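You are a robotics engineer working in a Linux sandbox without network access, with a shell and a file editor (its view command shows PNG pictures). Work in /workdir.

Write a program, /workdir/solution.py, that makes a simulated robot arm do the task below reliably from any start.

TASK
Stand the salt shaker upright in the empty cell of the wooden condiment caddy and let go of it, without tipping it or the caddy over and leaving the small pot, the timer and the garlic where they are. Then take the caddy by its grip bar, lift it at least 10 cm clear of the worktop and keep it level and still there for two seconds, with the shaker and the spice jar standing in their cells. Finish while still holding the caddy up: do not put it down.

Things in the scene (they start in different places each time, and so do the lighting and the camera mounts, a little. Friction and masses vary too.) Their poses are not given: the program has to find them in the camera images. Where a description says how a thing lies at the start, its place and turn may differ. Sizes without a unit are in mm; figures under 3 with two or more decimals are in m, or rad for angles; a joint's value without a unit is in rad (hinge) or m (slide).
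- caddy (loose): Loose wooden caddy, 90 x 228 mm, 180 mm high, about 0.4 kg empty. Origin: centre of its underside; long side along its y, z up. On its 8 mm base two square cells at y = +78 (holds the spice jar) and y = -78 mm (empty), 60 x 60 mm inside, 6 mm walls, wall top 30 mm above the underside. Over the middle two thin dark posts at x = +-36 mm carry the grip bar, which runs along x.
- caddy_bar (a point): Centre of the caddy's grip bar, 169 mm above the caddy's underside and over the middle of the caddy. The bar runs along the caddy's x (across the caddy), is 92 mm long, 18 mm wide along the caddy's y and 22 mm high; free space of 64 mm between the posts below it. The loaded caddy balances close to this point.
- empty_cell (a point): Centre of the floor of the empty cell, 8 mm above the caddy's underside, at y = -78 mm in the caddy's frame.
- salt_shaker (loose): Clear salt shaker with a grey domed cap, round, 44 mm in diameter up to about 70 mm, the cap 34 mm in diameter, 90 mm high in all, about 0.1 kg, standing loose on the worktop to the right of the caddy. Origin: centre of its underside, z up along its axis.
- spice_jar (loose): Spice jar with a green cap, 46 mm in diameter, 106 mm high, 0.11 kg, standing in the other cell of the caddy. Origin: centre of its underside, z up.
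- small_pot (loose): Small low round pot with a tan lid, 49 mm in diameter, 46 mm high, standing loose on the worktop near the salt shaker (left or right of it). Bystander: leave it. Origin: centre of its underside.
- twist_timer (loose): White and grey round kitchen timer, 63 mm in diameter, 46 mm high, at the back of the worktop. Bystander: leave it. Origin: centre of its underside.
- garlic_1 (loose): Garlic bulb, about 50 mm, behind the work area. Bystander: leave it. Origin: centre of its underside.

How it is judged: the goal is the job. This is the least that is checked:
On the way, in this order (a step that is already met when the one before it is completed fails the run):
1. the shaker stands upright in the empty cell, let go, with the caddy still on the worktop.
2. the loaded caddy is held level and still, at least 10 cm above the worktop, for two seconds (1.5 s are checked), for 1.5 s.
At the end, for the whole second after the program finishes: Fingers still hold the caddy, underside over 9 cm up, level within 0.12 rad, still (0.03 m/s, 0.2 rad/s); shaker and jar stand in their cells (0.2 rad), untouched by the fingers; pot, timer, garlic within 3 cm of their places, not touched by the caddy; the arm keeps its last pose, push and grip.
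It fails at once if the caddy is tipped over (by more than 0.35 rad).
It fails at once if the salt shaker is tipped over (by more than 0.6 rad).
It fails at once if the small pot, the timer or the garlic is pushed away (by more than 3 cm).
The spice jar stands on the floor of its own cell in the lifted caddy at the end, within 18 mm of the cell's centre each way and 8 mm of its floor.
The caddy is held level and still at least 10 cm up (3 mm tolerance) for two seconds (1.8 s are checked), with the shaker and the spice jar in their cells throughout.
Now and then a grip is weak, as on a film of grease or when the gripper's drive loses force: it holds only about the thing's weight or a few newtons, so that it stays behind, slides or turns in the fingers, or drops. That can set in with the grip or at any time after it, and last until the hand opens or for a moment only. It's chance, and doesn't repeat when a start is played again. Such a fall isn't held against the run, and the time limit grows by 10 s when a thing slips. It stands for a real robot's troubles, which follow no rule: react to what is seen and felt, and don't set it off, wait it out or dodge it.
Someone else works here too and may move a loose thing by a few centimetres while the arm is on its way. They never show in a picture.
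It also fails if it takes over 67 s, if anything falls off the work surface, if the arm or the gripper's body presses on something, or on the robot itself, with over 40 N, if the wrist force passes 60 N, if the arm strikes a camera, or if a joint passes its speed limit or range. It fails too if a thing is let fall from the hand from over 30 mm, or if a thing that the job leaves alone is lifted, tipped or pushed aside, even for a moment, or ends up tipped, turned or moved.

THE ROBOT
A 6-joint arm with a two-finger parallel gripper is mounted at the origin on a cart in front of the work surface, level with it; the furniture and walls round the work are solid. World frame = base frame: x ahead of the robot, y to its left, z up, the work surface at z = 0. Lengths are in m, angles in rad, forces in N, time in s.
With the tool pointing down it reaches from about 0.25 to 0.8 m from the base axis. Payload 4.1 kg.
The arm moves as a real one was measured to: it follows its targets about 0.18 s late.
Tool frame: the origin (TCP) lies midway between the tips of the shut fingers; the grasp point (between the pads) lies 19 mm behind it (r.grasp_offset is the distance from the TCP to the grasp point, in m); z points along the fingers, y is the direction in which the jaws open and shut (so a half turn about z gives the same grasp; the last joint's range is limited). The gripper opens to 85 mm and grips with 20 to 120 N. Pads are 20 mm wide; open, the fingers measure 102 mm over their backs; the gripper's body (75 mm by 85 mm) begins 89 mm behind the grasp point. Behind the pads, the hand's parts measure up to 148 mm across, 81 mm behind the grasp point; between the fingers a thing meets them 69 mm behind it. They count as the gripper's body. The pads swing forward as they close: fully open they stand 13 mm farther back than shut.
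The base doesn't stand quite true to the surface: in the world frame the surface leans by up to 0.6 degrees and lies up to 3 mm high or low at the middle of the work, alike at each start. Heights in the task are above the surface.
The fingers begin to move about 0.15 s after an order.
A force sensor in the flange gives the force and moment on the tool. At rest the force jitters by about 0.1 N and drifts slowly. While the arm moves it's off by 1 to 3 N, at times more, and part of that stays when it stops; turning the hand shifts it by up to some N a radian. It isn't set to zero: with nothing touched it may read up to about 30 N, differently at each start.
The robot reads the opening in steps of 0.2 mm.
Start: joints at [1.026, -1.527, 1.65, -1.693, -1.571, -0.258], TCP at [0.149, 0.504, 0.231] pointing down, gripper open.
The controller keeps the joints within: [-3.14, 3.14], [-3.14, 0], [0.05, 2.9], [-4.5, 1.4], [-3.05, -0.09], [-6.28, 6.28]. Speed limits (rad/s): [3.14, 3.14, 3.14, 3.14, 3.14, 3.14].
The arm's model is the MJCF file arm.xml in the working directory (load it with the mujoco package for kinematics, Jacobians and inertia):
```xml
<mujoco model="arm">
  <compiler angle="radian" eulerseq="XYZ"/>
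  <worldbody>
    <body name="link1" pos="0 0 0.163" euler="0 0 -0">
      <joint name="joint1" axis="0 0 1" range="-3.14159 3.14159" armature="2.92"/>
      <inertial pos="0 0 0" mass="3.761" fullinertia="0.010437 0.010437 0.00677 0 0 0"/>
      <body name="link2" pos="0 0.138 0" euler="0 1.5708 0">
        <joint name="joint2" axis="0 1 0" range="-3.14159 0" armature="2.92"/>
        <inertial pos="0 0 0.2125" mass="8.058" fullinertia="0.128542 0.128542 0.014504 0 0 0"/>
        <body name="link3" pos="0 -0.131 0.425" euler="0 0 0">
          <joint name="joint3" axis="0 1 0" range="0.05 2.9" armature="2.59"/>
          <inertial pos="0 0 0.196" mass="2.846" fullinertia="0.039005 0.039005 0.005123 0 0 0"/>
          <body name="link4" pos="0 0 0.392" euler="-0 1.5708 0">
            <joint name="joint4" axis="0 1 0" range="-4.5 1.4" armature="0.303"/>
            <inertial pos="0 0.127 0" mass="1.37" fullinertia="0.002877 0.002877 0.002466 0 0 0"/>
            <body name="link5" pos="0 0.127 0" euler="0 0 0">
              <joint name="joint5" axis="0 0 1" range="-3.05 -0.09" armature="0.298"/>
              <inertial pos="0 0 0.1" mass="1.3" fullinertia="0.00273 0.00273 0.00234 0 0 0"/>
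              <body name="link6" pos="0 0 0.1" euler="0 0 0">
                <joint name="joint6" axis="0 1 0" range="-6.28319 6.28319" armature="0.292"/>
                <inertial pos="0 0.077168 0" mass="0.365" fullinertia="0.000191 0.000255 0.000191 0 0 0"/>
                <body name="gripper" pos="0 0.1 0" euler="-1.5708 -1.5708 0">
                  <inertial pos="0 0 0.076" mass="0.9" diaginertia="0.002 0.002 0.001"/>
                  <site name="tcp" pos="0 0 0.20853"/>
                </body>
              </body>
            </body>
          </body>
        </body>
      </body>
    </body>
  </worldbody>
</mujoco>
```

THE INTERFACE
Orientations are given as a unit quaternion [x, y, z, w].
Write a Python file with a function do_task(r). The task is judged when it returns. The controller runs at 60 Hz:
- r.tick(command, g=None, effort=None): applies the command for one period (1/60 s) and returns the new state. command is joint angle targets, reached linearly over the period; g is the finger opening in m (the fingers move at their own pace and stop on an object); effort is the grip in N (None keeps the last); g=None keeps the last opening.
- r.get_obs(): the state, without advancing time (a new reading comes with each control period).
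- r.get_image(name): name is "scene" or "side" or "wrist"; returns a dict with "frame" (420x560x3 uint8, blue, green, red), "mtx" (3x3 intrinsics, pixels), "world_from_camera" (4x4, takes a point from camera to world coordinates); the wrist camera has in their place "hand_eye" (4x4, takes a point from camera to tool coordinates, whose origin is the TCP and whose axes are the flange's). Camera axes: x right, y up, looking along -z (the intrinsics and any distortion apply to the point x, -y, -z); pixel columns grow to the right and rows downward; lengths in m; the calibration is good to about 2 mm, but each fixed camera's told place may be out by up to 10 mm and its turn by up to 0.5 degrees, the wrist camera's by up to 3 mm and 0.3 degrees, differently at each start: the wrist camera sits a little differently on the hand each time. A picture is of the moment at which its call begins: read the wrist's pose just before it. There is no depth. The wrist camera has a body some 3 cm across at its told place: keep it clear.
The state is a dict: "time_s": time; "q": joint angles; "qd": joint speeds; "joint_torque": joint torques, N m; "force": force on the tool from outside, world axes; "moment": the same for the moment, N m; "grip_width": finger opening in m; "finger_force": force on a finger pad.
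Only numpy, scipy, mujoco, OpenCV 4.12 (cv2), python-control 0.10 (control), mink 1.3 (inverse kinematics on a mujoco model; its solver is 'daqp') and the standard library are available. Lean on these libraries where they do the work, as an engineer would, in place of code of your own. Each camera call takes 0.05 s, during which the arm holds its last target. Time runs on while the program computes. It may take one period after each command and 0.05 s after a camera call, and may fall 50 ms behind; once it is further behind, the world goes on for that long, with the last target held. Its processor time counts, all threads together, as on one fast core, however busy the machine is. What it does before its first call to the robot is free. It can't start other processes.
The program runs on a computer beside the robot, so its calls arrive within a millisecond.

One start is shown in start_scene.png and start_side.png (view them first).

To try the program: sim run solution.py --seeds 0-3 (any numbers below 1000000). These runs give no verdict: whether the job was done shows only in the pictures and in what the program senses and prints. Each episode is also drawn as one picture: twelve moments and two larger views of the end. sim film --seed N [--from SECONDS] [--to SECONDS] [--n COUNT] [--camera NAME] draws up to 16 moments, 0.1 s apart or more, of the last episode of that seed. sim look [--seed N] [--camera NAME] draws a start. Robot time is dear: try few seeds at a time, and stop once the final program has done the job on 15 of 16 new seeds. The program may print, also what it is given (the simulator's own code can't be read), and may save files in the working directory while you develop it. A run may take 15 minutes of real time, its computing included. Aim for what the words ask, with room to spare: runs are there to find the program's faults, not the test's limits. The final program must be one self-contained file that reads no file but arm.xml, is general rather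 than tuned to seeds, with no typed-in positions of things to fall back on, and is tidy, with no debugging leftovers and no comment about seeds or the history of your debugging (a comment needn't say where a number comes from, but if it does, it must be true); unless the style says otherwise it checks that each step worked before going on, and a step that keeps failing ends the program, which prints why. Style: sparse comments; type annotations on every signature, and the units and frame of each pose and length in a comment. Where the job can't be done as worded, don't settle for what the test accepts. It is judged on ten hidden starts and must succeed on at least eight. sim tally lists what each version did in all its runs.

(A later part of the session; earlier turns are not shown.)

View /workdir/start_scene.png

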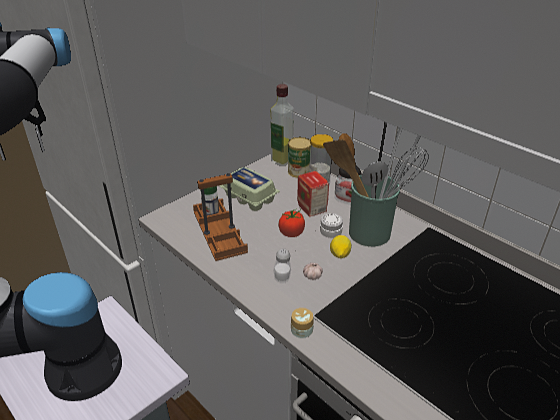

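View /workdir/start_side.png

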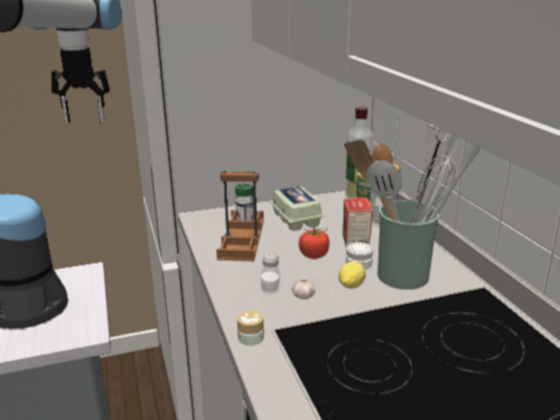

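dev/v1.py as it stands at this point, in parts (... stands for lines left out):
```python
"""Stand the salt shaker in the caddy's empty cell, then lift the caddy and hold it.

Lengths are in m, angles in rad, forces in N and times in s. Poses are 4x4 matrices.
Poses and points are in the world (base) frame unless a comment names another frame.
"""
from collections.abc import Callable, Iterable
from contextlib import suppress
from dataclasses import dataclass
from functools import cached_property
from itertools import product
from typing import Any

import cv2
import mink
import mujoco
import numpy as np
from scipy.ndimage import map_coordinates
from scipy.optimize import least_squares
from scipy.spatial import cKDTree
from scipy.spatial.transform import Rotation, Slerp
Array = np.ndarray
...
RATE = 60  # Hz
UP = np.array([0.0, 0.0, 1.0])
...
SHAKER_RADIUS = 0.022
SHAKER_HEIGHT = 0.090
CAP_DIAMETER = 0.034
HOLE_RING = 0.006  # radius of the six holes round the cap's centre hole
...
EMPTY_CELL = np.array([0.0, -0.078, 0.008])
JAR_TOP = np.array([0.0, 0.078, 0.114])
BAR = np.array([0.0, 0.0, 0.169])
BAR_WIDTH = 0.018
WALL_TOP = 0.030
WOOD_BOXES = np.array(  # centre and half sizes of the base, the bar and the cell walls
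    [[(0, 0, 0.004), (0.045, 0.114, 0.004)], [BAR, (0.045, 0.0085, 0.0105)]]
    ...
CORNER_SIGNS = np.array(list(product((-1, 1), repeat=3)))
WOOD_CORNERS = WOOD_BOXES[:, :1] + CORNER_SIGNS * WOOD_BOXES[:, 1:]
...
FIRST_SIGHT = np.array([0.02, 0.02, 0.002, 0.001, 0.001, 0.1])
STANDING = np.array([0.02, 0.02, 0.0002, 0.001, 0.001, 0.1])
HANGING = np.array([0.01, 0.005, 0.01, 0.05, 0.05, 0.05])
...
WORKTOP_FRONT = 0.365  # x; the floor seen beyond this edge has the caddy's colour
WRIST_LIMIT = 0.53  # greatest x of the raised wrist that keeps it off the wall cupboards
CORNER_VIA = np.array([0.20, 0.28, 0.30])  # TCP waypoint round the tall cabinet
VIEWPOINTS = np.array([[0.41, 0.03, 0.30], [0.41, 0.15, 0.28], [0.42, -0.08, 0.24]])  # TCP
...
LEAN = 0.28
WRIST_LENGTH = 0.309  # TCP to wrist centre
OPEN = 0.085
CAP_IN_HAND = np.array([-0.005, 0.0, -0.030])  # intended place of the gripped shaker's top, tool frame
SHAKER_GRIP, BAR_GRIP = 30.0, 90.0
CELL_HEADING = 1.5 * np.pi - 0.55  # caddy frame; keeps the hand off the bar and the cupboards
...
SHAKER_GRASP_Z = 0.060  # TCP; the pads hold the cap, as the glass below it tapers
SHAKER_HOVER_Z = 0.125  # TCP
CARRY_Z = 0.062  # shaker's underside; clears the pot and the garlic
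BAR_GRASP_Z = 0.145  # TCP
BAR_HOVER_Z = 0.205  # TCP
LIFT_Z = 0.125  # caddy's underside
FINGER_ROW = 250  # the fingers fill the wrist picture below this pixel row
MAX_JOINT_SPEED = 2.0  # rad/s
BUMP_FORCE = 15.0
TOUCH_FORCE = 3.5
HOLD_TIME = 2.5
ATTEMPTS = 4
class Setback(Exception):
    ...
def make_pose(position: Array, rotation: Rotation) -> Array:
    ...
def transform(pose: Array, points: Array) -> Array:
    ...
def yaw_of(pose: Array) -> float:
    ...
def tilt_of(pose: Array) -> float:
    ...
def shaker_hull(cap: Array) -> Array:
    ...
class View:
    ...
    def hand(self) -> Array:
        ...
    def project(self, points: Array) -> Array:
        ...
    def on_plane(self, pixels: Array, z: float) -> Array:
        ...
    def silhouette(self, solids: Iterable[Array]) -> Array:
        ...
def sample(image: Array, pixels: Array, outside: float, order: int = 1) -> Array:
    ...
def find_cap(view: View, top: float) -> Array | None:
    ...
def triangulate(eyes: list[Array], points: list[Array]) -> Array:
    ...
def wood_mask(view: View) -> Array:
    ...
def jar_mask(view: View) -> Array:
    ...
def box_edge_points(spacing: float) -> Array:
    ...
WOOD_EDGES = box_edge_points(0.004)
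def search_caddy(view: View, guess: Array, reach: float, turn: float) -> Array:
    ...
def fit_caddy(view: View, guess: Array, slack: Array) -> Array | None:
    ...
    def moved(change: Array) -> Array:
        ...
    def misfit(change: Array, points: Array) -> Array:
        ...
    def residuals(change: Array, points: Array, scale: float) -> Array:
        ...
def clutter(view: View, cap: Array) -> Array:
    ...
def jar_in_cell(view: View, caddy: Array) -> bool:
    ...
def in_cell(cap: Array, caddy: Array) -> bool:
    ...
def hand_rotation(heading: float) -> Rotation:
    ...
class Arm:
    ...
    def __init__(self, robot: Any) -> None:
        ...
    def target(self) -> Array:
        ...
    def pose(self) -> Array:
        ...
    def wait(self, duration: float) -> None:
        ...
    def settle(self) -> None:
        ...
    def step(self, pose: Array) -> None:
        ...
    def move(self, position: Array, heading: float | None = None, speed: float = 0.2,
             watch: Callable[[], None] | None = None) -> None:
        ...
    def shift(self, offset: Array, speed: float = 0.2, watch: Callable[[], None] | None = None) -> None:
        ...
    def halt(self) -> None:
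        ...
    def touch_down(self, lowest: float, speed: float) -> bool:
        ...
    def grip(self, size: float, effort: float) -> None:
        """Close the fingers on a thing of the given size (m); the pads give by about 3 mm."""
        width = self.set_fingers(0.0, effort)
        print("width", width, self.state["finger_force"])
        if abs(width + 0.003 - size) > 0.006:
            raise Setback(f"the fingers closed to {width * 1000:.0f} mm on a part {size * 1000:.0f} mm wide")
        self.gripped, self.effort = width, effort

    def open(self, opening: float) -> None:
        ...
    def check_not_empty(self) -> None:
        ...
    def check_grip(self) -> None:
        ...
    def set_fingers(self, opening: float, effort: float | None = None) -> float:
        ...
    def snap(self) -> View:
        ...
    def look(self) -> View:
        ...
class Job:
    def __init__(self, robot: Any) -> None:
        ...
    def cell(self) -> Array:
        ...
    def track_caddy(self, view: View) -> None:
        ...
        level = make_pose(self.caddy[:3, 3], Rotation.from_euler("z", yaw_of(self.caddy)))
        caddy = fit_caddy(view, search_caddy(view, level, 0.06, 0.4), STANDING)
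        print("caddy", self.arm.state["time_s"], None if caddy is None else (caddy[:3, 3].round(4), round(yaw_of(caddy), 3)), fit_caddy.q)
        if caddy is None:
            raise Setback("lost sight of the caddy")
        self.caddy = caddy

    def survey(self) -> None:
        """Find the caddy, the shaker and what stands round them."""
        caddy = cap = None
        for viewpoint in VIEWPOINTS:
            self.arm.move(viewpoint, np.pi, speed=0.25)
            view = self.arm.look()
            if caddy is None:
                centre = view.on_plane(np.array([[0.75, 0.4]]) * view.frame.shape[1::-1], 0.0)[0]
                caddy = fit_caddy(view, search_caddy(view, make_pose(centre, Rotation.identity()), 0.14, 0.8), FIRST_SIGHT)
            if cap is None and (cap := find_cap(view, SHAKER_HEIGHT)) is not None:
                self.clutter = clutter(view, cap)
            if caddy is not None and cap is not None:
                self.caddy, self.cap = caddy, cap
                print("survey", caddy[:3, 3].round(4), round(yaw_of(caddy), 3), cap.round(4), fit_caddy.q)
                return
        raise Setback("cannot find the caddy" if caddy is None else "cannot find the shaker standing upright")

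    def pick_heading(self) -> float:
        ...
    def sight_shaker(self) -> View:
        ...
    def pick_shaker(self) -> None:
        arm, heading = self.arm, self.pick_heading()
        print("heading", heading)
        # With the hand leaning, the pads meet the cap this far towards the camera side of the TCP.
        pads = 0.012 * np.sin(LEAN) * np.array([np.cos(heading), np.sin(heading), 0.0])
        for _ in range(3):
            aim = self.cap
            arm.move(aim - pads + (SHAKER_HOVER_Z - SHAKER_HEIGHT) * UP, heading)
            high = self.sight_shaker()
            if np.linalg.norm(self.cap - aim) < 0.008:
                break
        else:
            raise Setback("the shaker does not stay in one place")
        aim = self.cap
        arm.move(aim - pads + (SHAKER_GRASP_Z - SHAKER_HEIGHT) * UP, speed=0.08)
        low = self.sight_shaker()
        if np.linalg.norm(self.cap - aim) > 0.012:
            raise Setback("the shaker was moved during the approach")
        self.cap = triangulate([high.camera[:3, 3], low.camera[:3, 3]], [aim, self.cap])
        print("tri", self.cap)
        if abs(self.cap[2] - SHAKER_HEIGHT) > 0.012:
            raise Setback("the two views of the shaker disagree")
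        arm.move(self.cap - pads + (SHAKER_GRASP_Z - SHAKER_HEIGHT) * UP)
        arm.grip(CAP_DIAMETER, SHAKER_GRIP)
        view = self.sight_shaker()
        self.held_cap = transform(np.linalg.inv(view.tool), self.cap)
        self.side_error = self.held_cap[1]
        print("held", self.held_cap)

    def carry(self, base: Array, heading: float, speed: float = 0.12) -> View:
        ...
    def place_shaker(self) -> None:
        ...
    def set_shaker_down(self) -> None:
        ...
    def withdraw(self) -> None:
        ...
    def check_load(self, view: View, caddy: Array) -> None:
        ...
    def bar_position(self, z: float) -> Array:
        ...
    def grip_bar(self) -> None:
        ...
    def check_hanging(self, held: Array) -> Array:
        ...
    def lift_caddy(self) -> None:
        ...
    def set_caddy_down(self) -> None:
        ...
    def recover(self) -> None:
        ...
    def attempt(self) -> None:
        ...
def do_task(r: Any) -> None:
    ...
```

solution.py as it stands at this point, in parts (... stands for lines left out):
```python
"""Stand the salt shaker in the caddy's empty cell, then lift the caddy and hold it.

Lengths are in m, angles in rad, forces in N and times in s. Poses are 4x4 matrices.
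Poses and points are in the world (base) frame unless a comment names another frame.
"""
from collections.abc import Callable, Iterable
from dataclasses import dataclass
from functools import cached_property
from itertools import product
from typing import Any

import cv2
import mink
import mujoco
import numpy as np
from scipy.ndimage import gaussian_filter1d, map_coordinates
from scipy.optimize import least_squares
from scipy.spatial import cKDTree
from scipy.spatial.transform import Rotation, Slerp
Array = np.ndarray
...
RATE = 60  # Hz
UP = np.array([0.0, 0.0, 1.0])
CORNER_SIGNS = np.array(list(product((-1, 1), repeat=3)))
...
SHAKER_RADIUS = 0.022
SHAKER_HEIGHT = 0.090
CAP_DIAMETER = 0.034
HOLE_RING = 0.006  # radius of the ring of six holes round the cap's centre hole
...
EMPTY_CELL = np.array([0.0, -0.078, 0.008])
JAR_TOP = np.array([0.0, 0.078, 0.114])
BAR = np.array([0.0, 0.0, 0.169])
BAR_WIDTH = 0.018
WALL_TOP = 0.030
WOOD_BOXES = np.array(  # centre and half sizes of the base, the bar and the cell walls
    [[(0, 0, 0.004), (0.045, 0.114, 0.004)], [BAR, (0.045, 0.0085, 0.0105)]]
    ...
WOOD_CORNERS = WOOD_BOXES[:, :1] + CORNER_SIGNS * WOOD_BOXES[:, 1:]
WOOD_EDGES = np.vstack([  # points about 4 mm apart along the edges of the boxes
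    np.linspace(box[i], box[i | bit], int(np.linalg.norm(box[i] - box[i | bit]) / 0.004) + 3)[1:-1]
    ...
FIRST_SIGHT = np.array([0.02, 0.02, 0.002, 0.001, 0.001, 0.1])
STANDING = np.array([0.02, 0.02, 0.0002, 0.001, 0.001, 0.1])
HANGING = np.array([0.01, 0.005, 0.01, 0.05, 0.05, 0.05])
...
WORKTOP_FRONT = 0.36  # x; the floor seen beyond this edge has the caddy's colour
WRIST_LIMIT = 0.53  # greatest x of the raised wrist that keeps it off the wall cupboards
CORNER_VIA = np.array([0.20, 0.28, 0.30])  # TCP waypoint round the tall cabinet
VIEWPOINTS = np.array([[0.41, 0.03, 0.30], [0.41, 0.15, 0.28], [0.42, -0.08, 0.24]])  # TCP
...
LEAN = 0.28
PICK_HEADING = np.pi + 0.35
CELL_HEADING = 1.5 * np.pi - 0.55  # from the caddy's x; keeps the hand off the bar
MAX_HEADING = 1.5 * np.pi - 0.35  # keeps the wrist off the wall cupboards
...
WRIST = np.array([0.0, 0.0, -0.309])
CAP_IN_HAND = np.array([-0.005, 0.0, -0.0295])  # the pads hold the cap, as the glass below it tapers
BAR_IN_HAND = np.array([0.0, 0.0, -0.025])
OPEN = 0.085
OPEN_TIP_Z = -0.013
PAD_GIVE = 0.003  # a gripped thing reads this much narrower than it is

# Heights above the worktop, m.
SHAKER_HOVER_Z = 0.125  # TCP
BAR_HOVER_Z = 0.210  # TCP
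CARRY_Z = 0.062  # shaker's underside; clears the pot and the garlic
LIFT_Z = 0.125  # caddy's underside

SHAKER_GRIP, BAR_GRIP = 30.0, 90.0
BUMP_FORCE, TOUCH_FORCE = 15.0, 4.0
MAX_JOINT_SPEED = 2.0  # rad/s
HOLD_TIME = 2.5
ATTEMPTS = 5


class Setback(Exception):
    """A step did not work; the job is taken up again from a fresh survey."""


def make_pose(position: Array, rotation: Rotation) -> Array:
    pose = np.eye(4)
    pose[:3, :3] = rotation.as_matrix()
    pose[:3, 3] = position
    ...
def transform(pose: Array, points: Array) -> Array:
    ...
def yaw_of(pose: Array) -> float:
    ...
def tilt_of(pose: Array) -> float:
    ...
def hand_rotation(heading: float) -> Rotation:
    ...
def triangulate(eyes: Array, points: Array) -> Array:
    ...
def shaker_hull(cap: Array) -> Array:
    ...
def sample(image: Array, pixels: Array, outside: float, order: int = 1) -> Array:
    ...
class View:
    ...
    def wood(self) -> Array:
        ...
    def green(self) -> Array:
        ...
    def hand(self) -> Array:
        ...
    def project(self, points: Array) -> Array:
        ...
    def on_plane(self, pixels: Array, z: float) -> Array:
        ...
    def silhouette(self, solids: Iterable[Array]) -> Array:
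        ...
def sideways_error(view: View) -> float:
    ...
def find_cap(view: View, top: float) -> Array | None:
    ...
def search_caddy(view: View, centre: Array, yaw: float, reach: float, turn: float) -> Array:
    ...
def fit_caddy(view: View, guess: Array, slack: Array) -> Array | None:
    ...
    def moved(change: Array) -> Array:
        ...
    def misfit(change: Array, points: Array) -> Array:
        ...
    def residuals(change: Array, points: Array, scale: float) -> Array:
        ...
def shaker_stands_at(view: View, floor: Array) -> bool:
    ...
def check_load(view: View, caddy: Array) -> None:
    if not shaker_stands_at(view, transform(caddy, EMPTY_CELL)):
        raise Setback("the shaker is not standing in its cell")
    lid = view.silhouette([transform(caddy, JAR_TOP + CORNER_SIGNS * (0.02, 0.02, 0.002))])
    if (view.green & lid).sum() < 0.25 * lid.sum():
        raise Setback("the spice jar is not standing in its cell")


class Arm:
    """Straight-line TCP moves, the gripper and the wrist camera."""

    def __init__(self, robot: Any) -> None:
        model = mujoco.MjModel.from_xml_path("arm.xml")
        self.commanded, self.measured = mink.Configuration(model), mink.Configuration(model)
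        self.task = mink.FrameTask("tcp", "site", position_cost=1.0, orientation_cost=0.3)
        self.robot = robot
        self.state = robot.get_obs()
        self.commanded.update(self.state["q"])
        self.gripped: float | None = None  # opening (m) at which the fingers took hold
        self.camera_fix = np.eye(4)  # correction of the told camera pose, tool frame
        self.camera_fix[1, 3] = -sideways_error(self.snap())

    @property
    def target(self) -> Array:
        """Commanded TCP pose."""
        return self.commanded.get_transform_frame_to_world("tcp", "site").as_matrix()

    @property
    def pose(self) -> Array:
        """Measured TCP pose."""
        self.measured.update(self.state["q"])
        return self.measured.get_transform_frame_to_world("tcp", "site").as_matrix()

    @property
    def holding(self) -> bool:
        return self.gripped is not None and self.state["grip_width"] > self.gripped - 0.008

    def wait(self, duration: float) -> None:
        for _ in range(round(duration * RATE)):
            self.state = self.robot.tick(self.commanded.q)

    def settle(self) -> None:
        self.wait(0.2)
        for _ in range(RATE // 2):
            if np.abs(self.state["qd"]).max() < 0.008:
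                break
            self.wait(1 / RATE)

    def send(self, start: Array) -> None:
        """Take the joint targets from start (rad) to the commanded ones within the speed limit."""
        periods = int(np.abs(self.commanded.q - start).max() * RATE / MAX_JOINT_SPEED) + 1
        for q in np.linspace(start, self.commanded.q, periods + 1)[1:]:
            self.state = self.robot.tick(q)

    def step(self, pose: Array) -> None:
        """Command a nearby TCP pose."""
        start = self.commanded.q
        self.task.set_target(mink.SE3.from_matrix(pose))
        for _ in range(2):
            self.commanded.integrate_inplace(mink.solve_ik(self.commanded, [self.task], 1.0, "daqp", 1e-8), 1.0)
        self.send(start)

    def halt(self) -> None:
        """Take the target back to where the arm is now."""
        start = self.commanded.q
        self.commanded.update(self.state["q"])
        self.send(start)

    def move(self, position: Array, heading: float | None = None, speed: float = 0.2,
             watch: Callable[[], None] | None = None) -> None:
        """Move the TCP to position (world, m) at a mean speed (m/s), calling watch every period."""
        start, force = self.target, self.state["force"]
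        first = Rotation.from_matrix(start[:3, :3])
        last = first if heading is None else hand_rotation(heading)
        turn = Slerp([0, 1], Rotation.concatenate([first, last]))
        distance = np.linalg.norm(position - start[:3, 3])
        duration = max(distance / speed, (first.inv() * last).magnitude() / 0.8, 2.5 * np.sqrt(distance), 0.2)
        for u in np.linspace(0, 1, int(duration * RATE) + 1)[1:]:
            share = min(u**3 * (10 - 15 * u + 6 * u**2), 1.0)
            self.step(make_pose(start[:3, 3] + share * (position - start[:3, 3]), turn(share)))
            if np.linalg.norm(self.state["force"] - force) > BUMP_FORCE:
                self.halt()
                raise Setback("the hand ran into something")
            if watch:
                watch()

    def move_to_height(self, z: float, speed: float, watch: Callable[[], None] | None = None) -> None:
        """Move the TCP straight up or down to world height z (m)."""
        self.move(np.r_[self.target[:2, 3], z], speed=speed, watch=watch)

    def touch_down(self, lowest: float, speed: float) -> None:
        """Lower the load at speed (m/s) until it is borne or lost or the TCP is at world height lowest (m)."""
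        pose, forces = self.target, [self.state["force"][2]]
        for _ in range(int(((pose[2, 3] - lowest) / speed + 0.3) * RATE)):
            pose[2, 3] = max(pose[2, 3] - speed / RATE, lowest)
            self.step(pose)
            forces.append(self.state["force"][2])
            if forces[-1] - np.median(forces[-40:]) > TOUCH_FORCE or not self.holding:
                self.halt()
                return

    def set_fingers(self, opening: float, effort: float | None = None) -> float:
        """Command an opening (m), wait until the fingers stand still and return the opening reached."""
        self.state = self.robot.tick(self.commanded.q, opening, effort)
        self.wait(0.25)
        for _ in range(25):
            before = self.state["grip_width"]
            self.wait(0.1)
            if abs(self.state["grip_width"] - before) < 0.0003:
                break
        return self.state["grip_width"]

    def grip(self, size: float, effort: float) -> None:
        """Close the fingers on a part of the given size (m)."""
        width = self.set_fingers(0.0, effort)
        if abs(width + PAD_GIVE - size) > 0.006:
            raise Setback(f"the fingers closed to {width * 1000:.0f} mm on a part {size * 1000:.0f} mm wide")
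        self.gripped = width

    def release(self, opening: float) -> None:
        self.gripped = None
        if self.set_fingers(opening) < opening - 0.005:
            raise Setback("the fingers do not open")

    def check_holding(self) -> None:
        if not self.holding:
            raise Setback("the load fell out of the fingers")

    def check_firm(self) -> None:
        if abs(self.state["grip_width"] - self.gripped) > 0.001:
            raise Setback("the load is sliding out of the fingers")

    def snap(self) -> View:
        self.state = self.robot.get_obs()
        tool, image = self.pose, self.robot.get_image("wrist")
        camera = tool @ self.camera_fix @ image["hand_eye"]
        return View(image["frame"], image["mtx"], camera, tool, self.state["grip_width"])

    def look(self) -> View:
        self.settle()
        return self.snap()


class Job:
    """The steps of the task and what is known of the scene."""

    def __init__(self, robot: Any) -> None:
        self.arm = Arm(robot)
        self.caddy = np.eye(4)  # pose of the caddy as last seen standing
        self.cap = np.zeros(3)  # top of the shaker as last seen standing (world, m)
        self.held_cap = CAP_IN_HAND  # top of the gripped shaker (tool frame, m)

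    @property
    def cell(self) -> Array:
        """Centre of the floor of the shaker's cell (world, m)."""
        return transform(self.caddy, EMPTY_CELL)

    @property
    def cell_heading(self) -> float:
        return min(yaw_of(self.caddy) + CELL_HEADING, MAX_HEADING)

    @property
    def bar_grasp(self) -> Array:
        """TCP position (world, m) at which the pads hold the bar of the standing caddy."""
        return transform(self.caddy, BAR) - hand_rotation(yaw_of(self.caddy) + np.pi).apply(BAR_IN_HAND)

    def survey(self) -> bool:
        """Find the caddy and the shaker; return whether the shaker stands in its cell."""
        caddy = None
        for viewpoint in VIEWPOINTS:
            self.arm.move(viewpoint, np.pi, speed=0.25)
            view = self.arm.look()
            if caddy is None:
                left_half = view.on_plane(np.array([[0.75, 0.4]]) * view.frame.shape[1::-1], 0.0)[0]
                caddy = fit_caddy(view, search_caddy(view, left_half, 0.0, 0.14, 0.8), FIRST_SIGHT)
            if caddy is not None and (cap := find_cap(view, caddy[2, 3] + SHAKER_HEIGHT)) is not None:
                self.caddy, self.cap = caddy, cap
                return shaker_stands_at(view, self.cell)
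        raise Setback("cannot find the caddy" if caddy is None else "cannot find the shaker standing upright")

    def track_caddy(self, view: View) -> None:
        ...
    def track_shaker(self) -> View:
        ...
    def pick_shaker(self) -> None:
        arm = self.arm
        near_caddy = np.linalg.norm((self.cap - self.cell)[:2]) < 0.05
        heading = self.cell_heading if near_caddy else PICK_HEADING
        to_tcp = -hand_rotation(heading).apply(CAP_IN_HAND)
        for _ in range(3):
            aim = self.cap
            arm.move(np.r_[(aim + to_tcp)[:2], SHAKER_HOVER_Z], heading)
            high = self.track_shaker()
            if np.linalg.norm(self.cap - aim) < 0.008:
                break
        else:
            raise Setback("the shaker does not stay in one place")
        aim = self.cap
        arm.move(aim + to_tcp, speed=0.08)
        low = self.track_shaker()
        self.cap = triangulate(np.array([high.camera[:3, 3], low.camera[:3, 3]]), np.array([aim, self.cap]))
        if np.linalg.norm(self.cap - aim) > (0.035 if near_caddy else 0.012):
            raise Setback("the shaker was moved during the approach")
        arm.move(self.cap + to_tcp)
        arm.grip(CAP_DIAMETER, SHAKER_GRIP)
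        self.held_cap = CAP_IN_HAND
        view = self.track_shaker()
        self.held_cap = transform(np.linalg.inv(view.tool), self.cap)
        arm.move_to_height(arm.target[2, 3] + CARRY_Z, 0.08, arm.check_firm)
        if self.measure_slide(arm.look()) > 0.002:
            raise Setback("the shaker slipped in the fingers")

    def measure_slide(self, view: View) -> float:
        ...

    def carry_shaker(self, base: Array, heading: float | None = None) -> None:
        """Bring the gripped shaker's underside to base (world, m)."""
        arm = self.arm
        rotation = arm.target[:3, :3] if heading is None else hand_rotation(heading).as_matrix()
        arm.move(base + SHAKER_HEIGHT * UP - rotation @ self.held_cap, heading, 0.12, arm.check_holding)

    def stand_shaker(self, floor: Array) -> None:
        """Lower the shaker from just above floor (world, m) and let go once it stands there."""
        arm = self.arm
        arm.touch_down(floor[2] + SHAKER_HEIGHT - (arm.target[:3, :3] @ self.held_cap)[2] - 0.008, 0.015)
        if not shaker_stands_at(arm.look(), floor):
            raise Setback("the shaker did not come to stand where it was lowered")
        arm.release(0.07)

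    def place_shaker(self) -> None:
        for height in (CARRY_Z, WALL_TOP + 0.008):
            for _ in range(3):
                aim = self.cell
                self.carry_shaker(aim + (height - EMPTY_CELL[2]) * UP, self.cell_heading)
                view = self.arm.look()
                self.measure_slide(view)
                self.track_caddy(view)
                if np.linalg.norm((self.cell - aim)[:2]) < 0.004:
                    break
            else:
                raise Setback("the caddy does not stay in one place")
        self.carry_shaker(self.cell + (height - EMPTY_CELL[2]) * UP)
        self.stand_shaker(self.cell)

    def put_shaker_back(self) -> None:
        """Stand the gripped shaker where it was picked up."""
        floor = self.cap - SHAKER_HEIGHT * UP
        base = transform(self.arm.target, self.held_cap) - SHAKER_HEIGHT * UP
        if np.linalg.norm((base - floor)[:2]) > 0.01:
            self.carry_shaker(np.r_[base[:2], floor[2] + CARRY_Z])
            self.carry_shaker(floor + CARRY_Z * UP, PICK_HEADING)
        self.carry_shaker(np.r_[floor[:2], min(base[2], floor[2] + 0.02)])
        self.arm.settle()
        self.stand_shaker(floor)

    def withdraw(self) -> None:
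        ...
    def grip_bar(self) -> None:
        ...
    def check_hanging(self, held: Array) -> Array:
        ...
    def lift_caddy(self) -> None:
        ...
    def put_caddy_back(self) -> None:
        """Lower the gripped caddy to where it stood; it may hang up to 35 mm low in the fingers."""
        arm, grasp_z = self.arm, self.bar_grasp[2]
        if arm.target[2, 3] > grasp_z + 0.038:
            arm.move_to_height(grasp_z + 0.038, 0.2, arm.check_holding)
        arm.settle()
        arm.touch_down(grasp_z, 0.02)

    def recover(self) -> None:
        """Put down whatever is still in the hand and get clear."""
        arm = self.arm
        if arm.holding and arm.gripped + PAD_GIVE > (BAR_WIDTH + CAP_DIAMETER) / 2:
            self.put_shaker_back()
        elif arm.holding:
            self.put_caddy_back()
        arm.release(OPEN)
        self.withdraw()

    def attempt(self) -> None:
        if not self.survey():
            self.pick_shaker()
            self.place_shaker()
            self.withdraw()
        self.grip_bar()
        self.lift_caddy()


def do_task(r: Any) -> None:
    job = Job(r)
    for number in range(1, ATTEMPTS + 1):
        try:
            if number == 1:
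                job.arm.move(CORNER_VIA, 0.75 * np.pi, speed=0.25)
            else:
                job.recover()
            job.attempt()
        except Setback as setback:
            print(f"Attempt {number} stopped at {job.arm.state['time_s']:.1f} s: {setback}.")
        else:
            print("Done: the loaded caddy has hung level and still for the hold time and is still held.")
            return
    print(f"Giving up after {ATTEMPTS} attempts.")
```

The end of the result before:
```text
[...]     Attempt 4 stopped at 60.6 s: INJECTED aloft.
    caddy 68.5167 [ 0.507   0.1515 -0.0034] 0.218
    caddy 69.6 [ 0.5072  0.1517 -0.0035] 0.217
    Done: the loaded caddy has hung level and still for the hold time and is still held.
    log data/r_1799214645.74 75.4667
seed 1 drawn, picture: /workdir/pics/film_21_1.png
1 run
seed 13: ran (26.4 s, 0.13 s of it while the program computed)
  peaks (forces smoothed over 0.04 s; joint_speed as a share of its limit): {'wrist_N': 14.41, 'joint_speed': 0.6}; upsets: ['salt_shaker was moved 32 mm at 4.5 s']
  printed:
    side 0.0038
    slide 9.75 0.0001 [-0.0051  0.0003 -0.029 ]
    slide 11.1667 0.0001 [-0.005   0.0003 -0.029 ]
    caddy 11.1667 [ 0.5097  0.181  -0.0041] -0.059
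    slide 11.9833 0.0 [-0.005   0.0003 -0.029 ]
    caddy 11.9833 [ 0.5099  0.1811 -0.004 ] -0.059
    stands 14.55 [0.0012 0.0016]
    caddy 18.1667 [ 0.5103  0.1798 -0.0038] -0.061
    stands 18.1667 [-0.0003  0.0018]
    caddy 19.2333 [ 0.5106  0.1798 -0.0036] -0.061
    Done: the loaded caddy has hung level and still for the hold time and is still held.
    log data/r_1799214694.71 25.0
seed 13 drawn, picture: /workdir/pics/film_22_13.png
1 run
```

```bash
cd /workdir; cat > dev/lg.py <<'E'
import pickle,sys,numpy as np,mujoco
L=pickle.load(open(f'data/r_{sys.argv[1]}.log','rb'));m=mujoco.MjModel.from_xml_path('arm.xml');d=mujoco.MjData(m)
for o in [o for o in L if float(sys.argv[2])<=o['time_s']<=float(sys.argv[3])][::int(sys.argv[4])]:
    d.qpos[:]=o['q'];mujoco.mj_kinematics(m,d);print(f"{o['time_s']:.2f}",d.site_xpos[0].round(4),round(o['grip_width'],4),round(o['finger_force'],1),o['force'].round(1))
E
python dev/lg.py 1799214645.74 25 30 6; echo; python dev/lg.py 1799214645.74 35 37.5 6; echo;  python dev/lg.py 1799214645.74 60.5 65 8; sim film --seed 1 --from 25.5 --to 29.5 --n 12 --camera wrist
```

```text
25.01 [ 0.4832 -0.174   0.0572] 0.0849 0.0 [ 0.7 -8.3 -6.1]
25.11 [ 0.4832 -0.174   0.0571] 0.0849 0.0 [ 0.5 -8.1 -5.9]
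25.21 [ 0.4834 -0.174   0.0568] 0.0849 0.0 [ 0.3 -8.  -5.5]
25.31 [ 0.4835 -0.1739  0.0565] 0.0849 0.0 [ 0.6 -8.  -5.8]
25.41 [ 0.4836 -0.1738  0.0563] 0.074 0.0 [ 0.4 -7.9 -6.4]
25.51 [ 0.4836 -0.1738  0.0563] 0.0592 0.0 [ 0.7 -7.5 -6.1]
25.61 [ 0.4836 -0.1738  0.0563] 0.0441 0.0 [ 0.3 -7.6 -5.9]
25.71 [ 0.4839 -0.1739  0.0566] 0.0311 31.6 [ 0.3 -8.  -1.6]
25.81 [ 0.4838 -0.1739  0.0566] 0.0311 31.6 [-0.  -7.2 -1.6]
25.91 [ 0.4838 -0.1739  0.0566] 0.0311 31.5 [ 0.4 -6.8 -2.3]
26.01 [ 0.4837 -0.1739  0.0564] 0.0329 4.6 [ 1.  -7.9 -5.3]
26.16 [ 0.4837 -0.1738  0.0564] 0.0332 3.5 [ 0.9 -8.4 -5.5]
26.26 [ 0.4837 -0.1739  0.0564] 0.0332 3.5 [ 0.9 -8.  -5.5]
26.36 [ 0.4837 -0.1739  0.0563] 0.0332 3.5 [ 1.  -7.9 -5.7]
26.46 [ 0.4837 -0.1739  0.0564] 0.0332 3.5 [ 0.9 -8.4 -5.4]
26.56 [ 0.4838 -0.1739  0.0563] 0.0332 3.5 [ 0.6 -8.3 -5.7]
26.66 [ 0.4838 -0.1739  0.056 ] 0.0332 3.9 [ 0.6 -8.3 -4.8]
26.76 [ 0.4838 -0.1739  0.055 ] 0.0332 4.4 [-0.1 -8.4 -4.3]
26.86 [ 0.4838 -0.1739  0.0537] 0.0339 3.3 [-0.  -8.3 -4.5]
26.96 [ 0.4838 -0.1739  0.0522] 0.0341 4.1 [-0.4 -8.2 -4.9]
27.06 [ 0.4838 -0.1739  0.0508] 0.0348 3.4 [-0.1 -7.7 -4.7]
27.16 [ 0.4838 -0.1739  0.0495] 0.035 3.6 [ 0.3 -8.7 -5.1]
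27.26 [ 0.4838 -0.1739  0.0488] 0.0353 3.7 [-0.3 -8.8 -5.2]
27.36 [ 0.4838 -0.1739  0.0486] 0.0353 3.7 [-0.1 -8.6 -5.1]
27.46 [ 0.4838 -0.1739  0.0485] 0.0353 3.7 [-0.3 -8.6 -5.2]
27.61 [ 0.4838 -0.1739  0.0485] 0.0353 3.7 [ 0.  -8.5 -5.3]
27.71 [ 0.4838 -0.1739  0.0485] 0.0353 3.7 [-0.  -8.4 -5.3]
27.81 [ 0.4837 -0.1739  0.0484] 0.0462 0.0 [ 0.  -8.  -6.4]
27.91 [ 0.4837 -0.1738  0.0484] 0.0612 0.0 [ 0.1 -8.1 -6.5]
28.01 [ 0.4837 -0.1738  0.0484] 0.0701 0.0 [ 0.2 -8.1 -6.6]
28.11 [ 0.4837 -0.1738  0.0484] 0.0701 0.0 [ 0.2 -8.3 -6.5]
28.21 [ 0.4837 -0.1738  0.0484] 0.0701 0.0 [ 0.5 -8.1 -6.4]
28.31 [ 0.4837 -0.1738  0.0484] 0.0715 0.0 [ 0.  -8.  -6.5]
28.41 [ 0.4837 -0.1738  0.0484] 0.0844 0.0 [ 0.4 -8.2 -6.6]
28.51 [ 0.4837 -0.1738  0.0484] 0.0849 0.0 [ 0.2 -8.4 -6.5]
28.61 [ 0.4837 -0.1738  0.0484] 0.0849 0.0 [ 0.3 -8.4 -6.4]
28.71 [ 0.4837 -0.1738  0.0484] 0.0849 0.0 [ 0.2 -8.2 -6.9]
28.81 [ 0.4836 -0.1738  0.0492] 0.0849 0.0 [ 0.9 -8.5 -6.9]
28.91 [ 0.4836 -0.1738  0.0537] 0.0849 0.0 [ 0.6 -8.2 -7.9]
29.01 [ 0.4836 -0.1738  0.0639] 0.0849 0.0 [ 1.2 -7.3 -6.9]
29.11 [ 0.4838 -0.174   0.079 ] 0.0849 0.0 [ 1.1 -7.9 -8.6]
29.21 [ 0.484  -0.1742  0.0958] 0.0849 0.0 [-0.7 -7.4 -7.7]
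29.31 [ 0.4841 -0.1742  0.1101] 0.0849 0.0 [-0.8 -8.7 -5.9]
29.41 [ 0.484  -0.1741  0.119 ] 0.0849 0.0 [ 0.6 -7.3 -6.7]
29.51 [ 0.4838 -0.174   0.1231] 0.0849 0.0 [ 0.4 -7.6 -6.7]
29.61 [ 0.4837 -0.1738  0.1273] 0.0849 0.0 [ 0.9 -8.2 -7.6]
29.71 [ 0.4836 -0.1738  0.1367] 0.0849 0.0 [ 1.3 -8.4 -7.5]
29.81 [ 0.4838 -0.174   0.1524] 0.0849 0.0 [-0.4 -8.2 -7.9]
29.91 [ 0.4841 -0.1742  0.1717] 0.0849 0.0 [ 0.3 -8.8 -6.9]

35.00 [ 0.4838 -0.1746  0.0567] 0.0849 0.0 [ 0.2 -8.7 -5.6]
35.10 [ 0.4839 -0.1745  0.0564] 0.0849 0.0 [ 0.  -8.  -5.6]
35.20 [ 0.484  -0.1745  0.0563] 0.0717 0.0 [ 0.2 -8.  -5.8]
35.30 [ 0.484  -0.1745  0.0563] 0.0566 0.0 [-0.  -7.8 -5.7]
35.40 [ 0.484  -0.1745  0.0563] 0.0415 0.0 [-0.1 -8.  -5.8]
35.50 [ 0.4843 -0.1746  0.0566] 0.0311 31.6 [-0.7 -7.7 -1.7]
35.60 [ 0.4842 -0.1746  0.0566] 0.0311 31.6 [-0.4 -7.3 -1.3]
35.70 [ 0.4842 -0.1746  0.0565] 0.0313 28.0 [ 0.1 -7.2 -3.4]
35.80 [ 0.4841 -0.1745  0.0564] 0.0329 5.3 [-0.2 -7.6 -4.4]
35.95 [ 0.4841 -0.1746  0.0564] 0.0329 5.3 [-0.2 -7.9 -4.5]
36.05 [ 0.4841 -0.1746  0.0564] 0.0329 5.7 [-0.2 -7.8 -4.4]
36.15 [ 0.4841 -0.1746  0.0564] 0.0329 5.9 [-0.3 -7.7 -4.7]
36.25 [ 0.4841 -0.1746  0.0564] 0.0329 6.0 [-0.3 -7.7 -4.6]
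36.35 [ 0.4842 -0.1746  0.0563] 0.0329 6.0 [-0.3 -7.6 -4.3]
36.45 [ 0.4842 -0.1746  0.0559] 0.0329 6.4 [-0.8 -7.8 -3.6]
36.55 [ 0.4842 -0.1746  0.0548] 0.0329 7.7 [-0.7 -7.6 -4. ]
36.65 [ 0.4842 -0.1747  0.0535] 0.0332 7.3 [-0.6 -8.2 -3.3]
36.75 [ 0.4842 -0.1747  0.0521] 0.0339 5.5 [-0.3 -8.4 -3.6]
36.85 [ 0.4842 -0.1747  0.0506] 0.0343 6.4 [-0.5 -8.4 -3.7]
36.95 [ 0.4842 -0.1746  0.0494] 0.0348 5.7 [-0.3 -9.  -3.6]
37.05 [ 0.4842 -0.1746  0.0488] 0.0348 6.1 [-0.4 -8.9 -3.2]
37.15 [ 0.4842 -0.1746  0.0486] 0.0348 6.0 [-0.1 -8.6 -3.5]
37.25 [ 0.4842 -0.1747  0.0486] 0.035 6.0 [-0.3 -8.4 -3.4]
37.40 [ 0.4842 -0.1747  0.0486] 0.035 6.0 [-0.1 -8.7 -3.6]
37.50 [ 0.4842 -0.1747  0.0485] 0.035 6.0 [-0.3 -8.4 -3.6]

60.51 [0.5143 0.1534 0.2654] 0.0144 89.0 [  0.1  -8.8 -13.3]
60.69 [0.5143 0.1534 0.2658] 0.0144 89.0 [  0.5  -8.5 -13.6]
60.83 [0.5143 0.1534 0.2649] 0.0144 89.1 [  0.1  -8.1 -12.5]
60.96 [0.5145 0.1534 0.2563] 0.0144 89.1 [  1.   -7.9 -11.1]
61.09 [0.5147 0.1534 0.2359] 0.0144 89.1 [ -0.3  -7.7 -10.9]
61.23 [0.5147 0.1534 0.2101] 0.0144 89.0 [ -0.4  -8.  -13.4]
61.36 [0.5143 0.1534 0.1902] 0.0144 89.0 [  0.1  -8.8 -14.4]
61.49 [0.5141 0.1534 0.1818] 0.0144 89.0 [  0.1  -8.6 -13.5]
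61.62 [0.5141 0.1534 0.1796] 0.0144 89.0 [  1.   -7.9 -12.3]
61.76 [0.5142 0.1534 0.1791] 0.0144 89.0 [  0.6  -7.8 -12.1]
61.89 [0.5142 0.1534 0.1786] 0.0144 89.0 [  0.8  -7.9 -11.3]
62.02 [0.5142 0.1534 0.1768] 0.0144 89.0 [  0.9  -8.7 -12.2]
62.16 [0.5142 0.1534 0.1744] 0.0144 89.0 [  1.4  -8.1 -12.5]
62.29 [0.5142 0.1534 0.1717] 0.0144 89.0 [  0.7  -7.8 -12.5]
62.42 [0.5142 0.1534 0.1691] 0.0144 89.0 [  1.1  -8.3 -13.2]
62.56 [0.5142 0.1534 0.1664] 0.0144 89.0 [  0.9  -8.6 -12.1]
62.69 [0.5142 0.1534 0.1638] 0.0144 89.0 [  1.   -8.6 -12.2]
62.83 [0.5142 0.1534 0.1611] 0.0144 89.0 [  1.2  -8.6 -13.4]
62.96 [0.5142 0.1534 0.1584] 0.0144 89.0 [  0.9  -8.4 -12.8]
63.09 [0.5142 0.1534 0.1558] 0.0144 89.0 [  0.8  -8.6 -12.7]
63.23 [0.5141 0.1534 0.1531] 0.0144 89.0 [  1.1  -7.9 -12.9]
63.36 [0.5142 0.1534 0.1504] 0.0144 89.0 [  1.   -8.6 -12.7]
63.49 [0.5141 0.1534 0.1478] 0.0144 89.0 [  0.5  -8.6 -12.9]
63.62 [0.5141 0.1534 0.1451] 0.0144 89.0 [  0.5  -7.9 -11.9]
63.76 [0.5141 0.1534 0.1425] 0.0144 89.0 [  0.9  -8.3 -12.4]
63.89 [0.5144 0.1535 0.1422] 0.0144 89.6 [ 2.3 -7.4 -7.8]
64.03 [0.5141 0.1534 0.1421] 0.0253 0.0 [ 1.3 -8.  -6.4]
64.16 [0.5141 0.1534 0.1423] 0.0452 0.0 [ 0.9 -8.4 -6.6]
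64.29 [0.5141 0.1534 0.1423] 0.0652 0.0 [ 0.8 -8.4 -6.4]
64.42 [0.5141 0.1534 0.1423] 0.0842 0.0 [ 0.8 -8.5 -6.2]
64.56 [0.5141 0.1534 0.1423] 0.0849 0.0 [ 1.  -8.9 -6.3]
64.69 [0.5141 0.1534 0.1424] 0.0849 0.0 [ 1.1 -8.2 -6.5]
64.83 [0.514  0.1534 0.1464] 0.0849 0.0 [ 1.2 -7.1 -5.8]
64.96 [0.5141 0.1534 0.1609] 0.0849 0.0 [ 1.  -8.6 -7.3]
picture: /workdir/pics/part_1_1.png
```

```bash
cd /workdir; python - <<'E'
import pickle,glob,numpy as np,mujoco
m=mujoco.MjModel.from_xml_path('arm.xml');d=mujoco.MjData(m)
for f in sorted(glob.glob('data/r_*.log'))[2:]:
    L=pickle.load(open(f,'rb'));F=np.array([o['force'] for o in L]);w=np.array([o['grip_width'] for o in L]);t=np.array([o['time_s'] for o in L])
    W=[];Z=[]
    for o in L:
        d.qpos[:]=o['q'];mujoco.mj_kinematics(m,d);W.append(d.xpos[6].copy());Z.append(d.site_xpos[0][2])
    W=np.array(W);Z=np.array(Z)
    i=np.where(w<.02)[0];i0=i[0]
    vz=np.gradient(Z,t);slow=np.where((abs(vz+.015)<.002)&(Z>.072)&(Z<.092)&(w<.04))[0]
    print(f[-9:-4],'bar preload',(F[i0+10]-F[i0-25]).round(1),'lift change',np.linalg.norm(F[i0+10:i0+80]-F[i0+10],axis=1).max().round(1),'descent noise',max(F[k,2]-np.median(F[k-40:k,2]) for k in slow).round(1),'max wrist x (z>.38)',W[W[:,2]>.38,0].max().round(3))
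E
python - <<'E'
s=open('/workdir/solution.py').read()
def rep(a,b):
    global s
    assert s.count(a)==1,a
    s=s.replace(a,b)
rep('"""A step did not work; the job is taken up again from a fresh survey."""','"""A step did not work and has to be tried again."""')
rep("LIFT_Z = 0.125","LIFT_Z = 0.122");rep("HOLD_TIME = 2.5","HOLD_TIME = 2.3");rep("ATTEMPTS = 5","ATTEMPTS = 6")
rep("        self.gripped: float | None = None  # opening (m) at which the fingers took hold\n","        self.gripped: float | None = None  # opening (m) at which the fingers took hold\n        self.effort = 0.0\n")
rep("        self.gripped = width\n","        self.gripped, self.effort = width, effort\n        self.check_firm()\n")
rep('''        if abs(self.state["grip_width"] - self.gripped) > 0.001:
''','''        if self.state["finger_force"] < self.effort / 2:
            raise Setback("the grip has lost its force")
        if abs(self.state["grip_width"] - self.gripped) > 0.001:
''')
rep('''(tool frame, m)

    @property
    def cell(''','''(tool frame, m)
        self.surveyed = False
        self.loaded = False

    @property
    def cell(''')
rep('''    @property
    def bar_grasp(''','''    @property
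    def beside_bar(self) -> bool:
        """Whether the shaker stands in or next to the caddy, where the bar is in the hand's way."""
        return bool(transform(np.linalg.inv(self.caddy), self.cap)[1] > -0.125)

    @property
    def pick_heading(self) -> float:
        return self.cell_heading if self.beside_bar else PICK_HEADING

    @property
    def bar_grasp(''')
rep('''        arm = self.arm
        near_caddy = np.linalg.norm((self.cap - self.cell)[:2]) < 0.05
        heading = self.cell_heading if near_caddy else PICK_HEADING
''','''        arm, heading = self.arm, self.pick_heading
''')
rep("if near_caddy else","if self.beside_bar else")
rep('''        arm.grip(CAP_DIAMETER, SHAKER_GRIP)
        self.held_cap = CAP_IN_HAND
''','''        self.held_cap = CAP_IN_HAND
        arm.grip(CAP_DIAMETER, SHAKER_GRIP)
''')
rep("floor + CARRY_Z * UP, PICK_HEADING)\n","floor + CARRY_Z * UP, self.pick_heading)\n")
rep('''        self.carry_shaker(np.r_[floor[:2], min(base[2], floor[2] + 0.02)])
        self.arm.settle()
        self.stand_shaker(floor)
''','''        if base[2] > floor[2] + 0.02:
            self.carry_shaker(floor + 0.02 * UP)
        self.arm.settle()
        self.stand_shaker(floor, 0.002)
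''')
rep("self.stand_shaker(self.cell)","self.stand_shaker(self.cell, 0.008)")
rep('''floor: Array) -> None:
        """Lower the shaker from just above floor (world, m) and let go once it stands there."""''','''floor: Array, overtravel: float) -> None:
        """Lower the shaker onto floor (world, m), or at most overtravel (m) past it, and let go if it stands."""''')
rep("self.held_cap)[2] - 0.008, 0.015)","self.held_cap)[2] - overtravel, 0.015)")
rep('''    def survey(self) -> bool:
        """Find the caddy and the shaker; return whether the shaker stands in its cell."""''','''    def survey(self) -> None:
        """Find the caddy and the shaker and see whether the shaker stands in its cell."""''')
rep("                return shaker_stands_at(view, self.cell)\n","                self.surveyed, self.loaded = True, shaker_stands_at(view, self.cell)\n                return\n")
a=s.index('    def recover(')
s=s[:a]+'''    def recover(self) -> None:
        """Put back what is still in the hand; if there is nothing, get clear for a fresh survey."""
        arm = self.arm
        if not arm.holding:
            self.surveyed = False
        elif self.loaded:
            self.put_caddy_back()
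        else:
            self.put_shaker_back()
        arm.release(OPEN)
        if not self.surveyed:
            self.withdraw()

    def attempt(self) -> None:
        if not self.surveyed:
            self.survey()
        if not self.loaded:
            self.pick_shaker()
            self.place_shaker()
            self.loaded = True
            self.withdraw()
        self.grip_bar()
        self.lift_caddy()


def do_task(r: Any) -> None:
    job, reason = Job(r), ""
    for number in range(1, ATTEMPTS + 1):
        try:
            if number == 1:
                job.arm.move(CORNER_VIA, 0.75 * np.pi, speed=0.25)
            else:
                job.recover()
            job.attempt()
        except Setback as setback:
            reason = str(setback)
            print(f"Attempt {number} stopped at {job.arm.state['time_s']:.1f} s: {reason}.")
        else:
            print("Done: the loaded caddy has hung level and still for the hold time and is still held.")
            return
    print(f"Giving up after {ATTEMPTS} attempts: {reason}.")
    with suppress(Setback):
        job.recover()
'''
rep("from dataclasses","from contextlib import suppress\nfrom dataclasses")
open('/workdir/solution.py','w').write(s)
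E
```

```text
76.80 bar preload [-0.5 -0.5  4.1] lift change 11.2 descent noise 0.7 max wrist x (z>.38) 0.408
00.54 bar preload [-0.2  0.3  4.5] lift change 13.1 descent noise 1.3 max wrist x (z>.38) 0.479
01.02 bar preload [-0.1  0.1  3.4] lift change 10.6 descent noise 0.8 max wrist x (z>.38) 0.45
03.05 bar preload [-1.   0.7  4.2] lift change 12.9 descent noise 1.0 max wrist x (z>.38) 0.381
12.15 bar preload [-0.6  0.5  4.4] lift change 11.1 descent noise 0.7 max wrist x (z>.38) 0.375
40.35 bar preload [-0.3  0.1  4.8] lift change 12.6 descent noise 1.2 max wrist x (z>.38) 0.432
41.08 bar preload [-0.6  0.1  4.1] lift change 12.8 descent noise 0.8 max wrist x (z>.38) 0.399
45.74 bar preload [-0.6  0.1  4.2] lift change 12.7 descent noise 1.1 max wrist x (z>.38) 0.497
94.71 bar preload [-1.2 -0.2  4.7] lift change 12.5 descent noise 1.5 max wrist x (z>.38) 0.459
```

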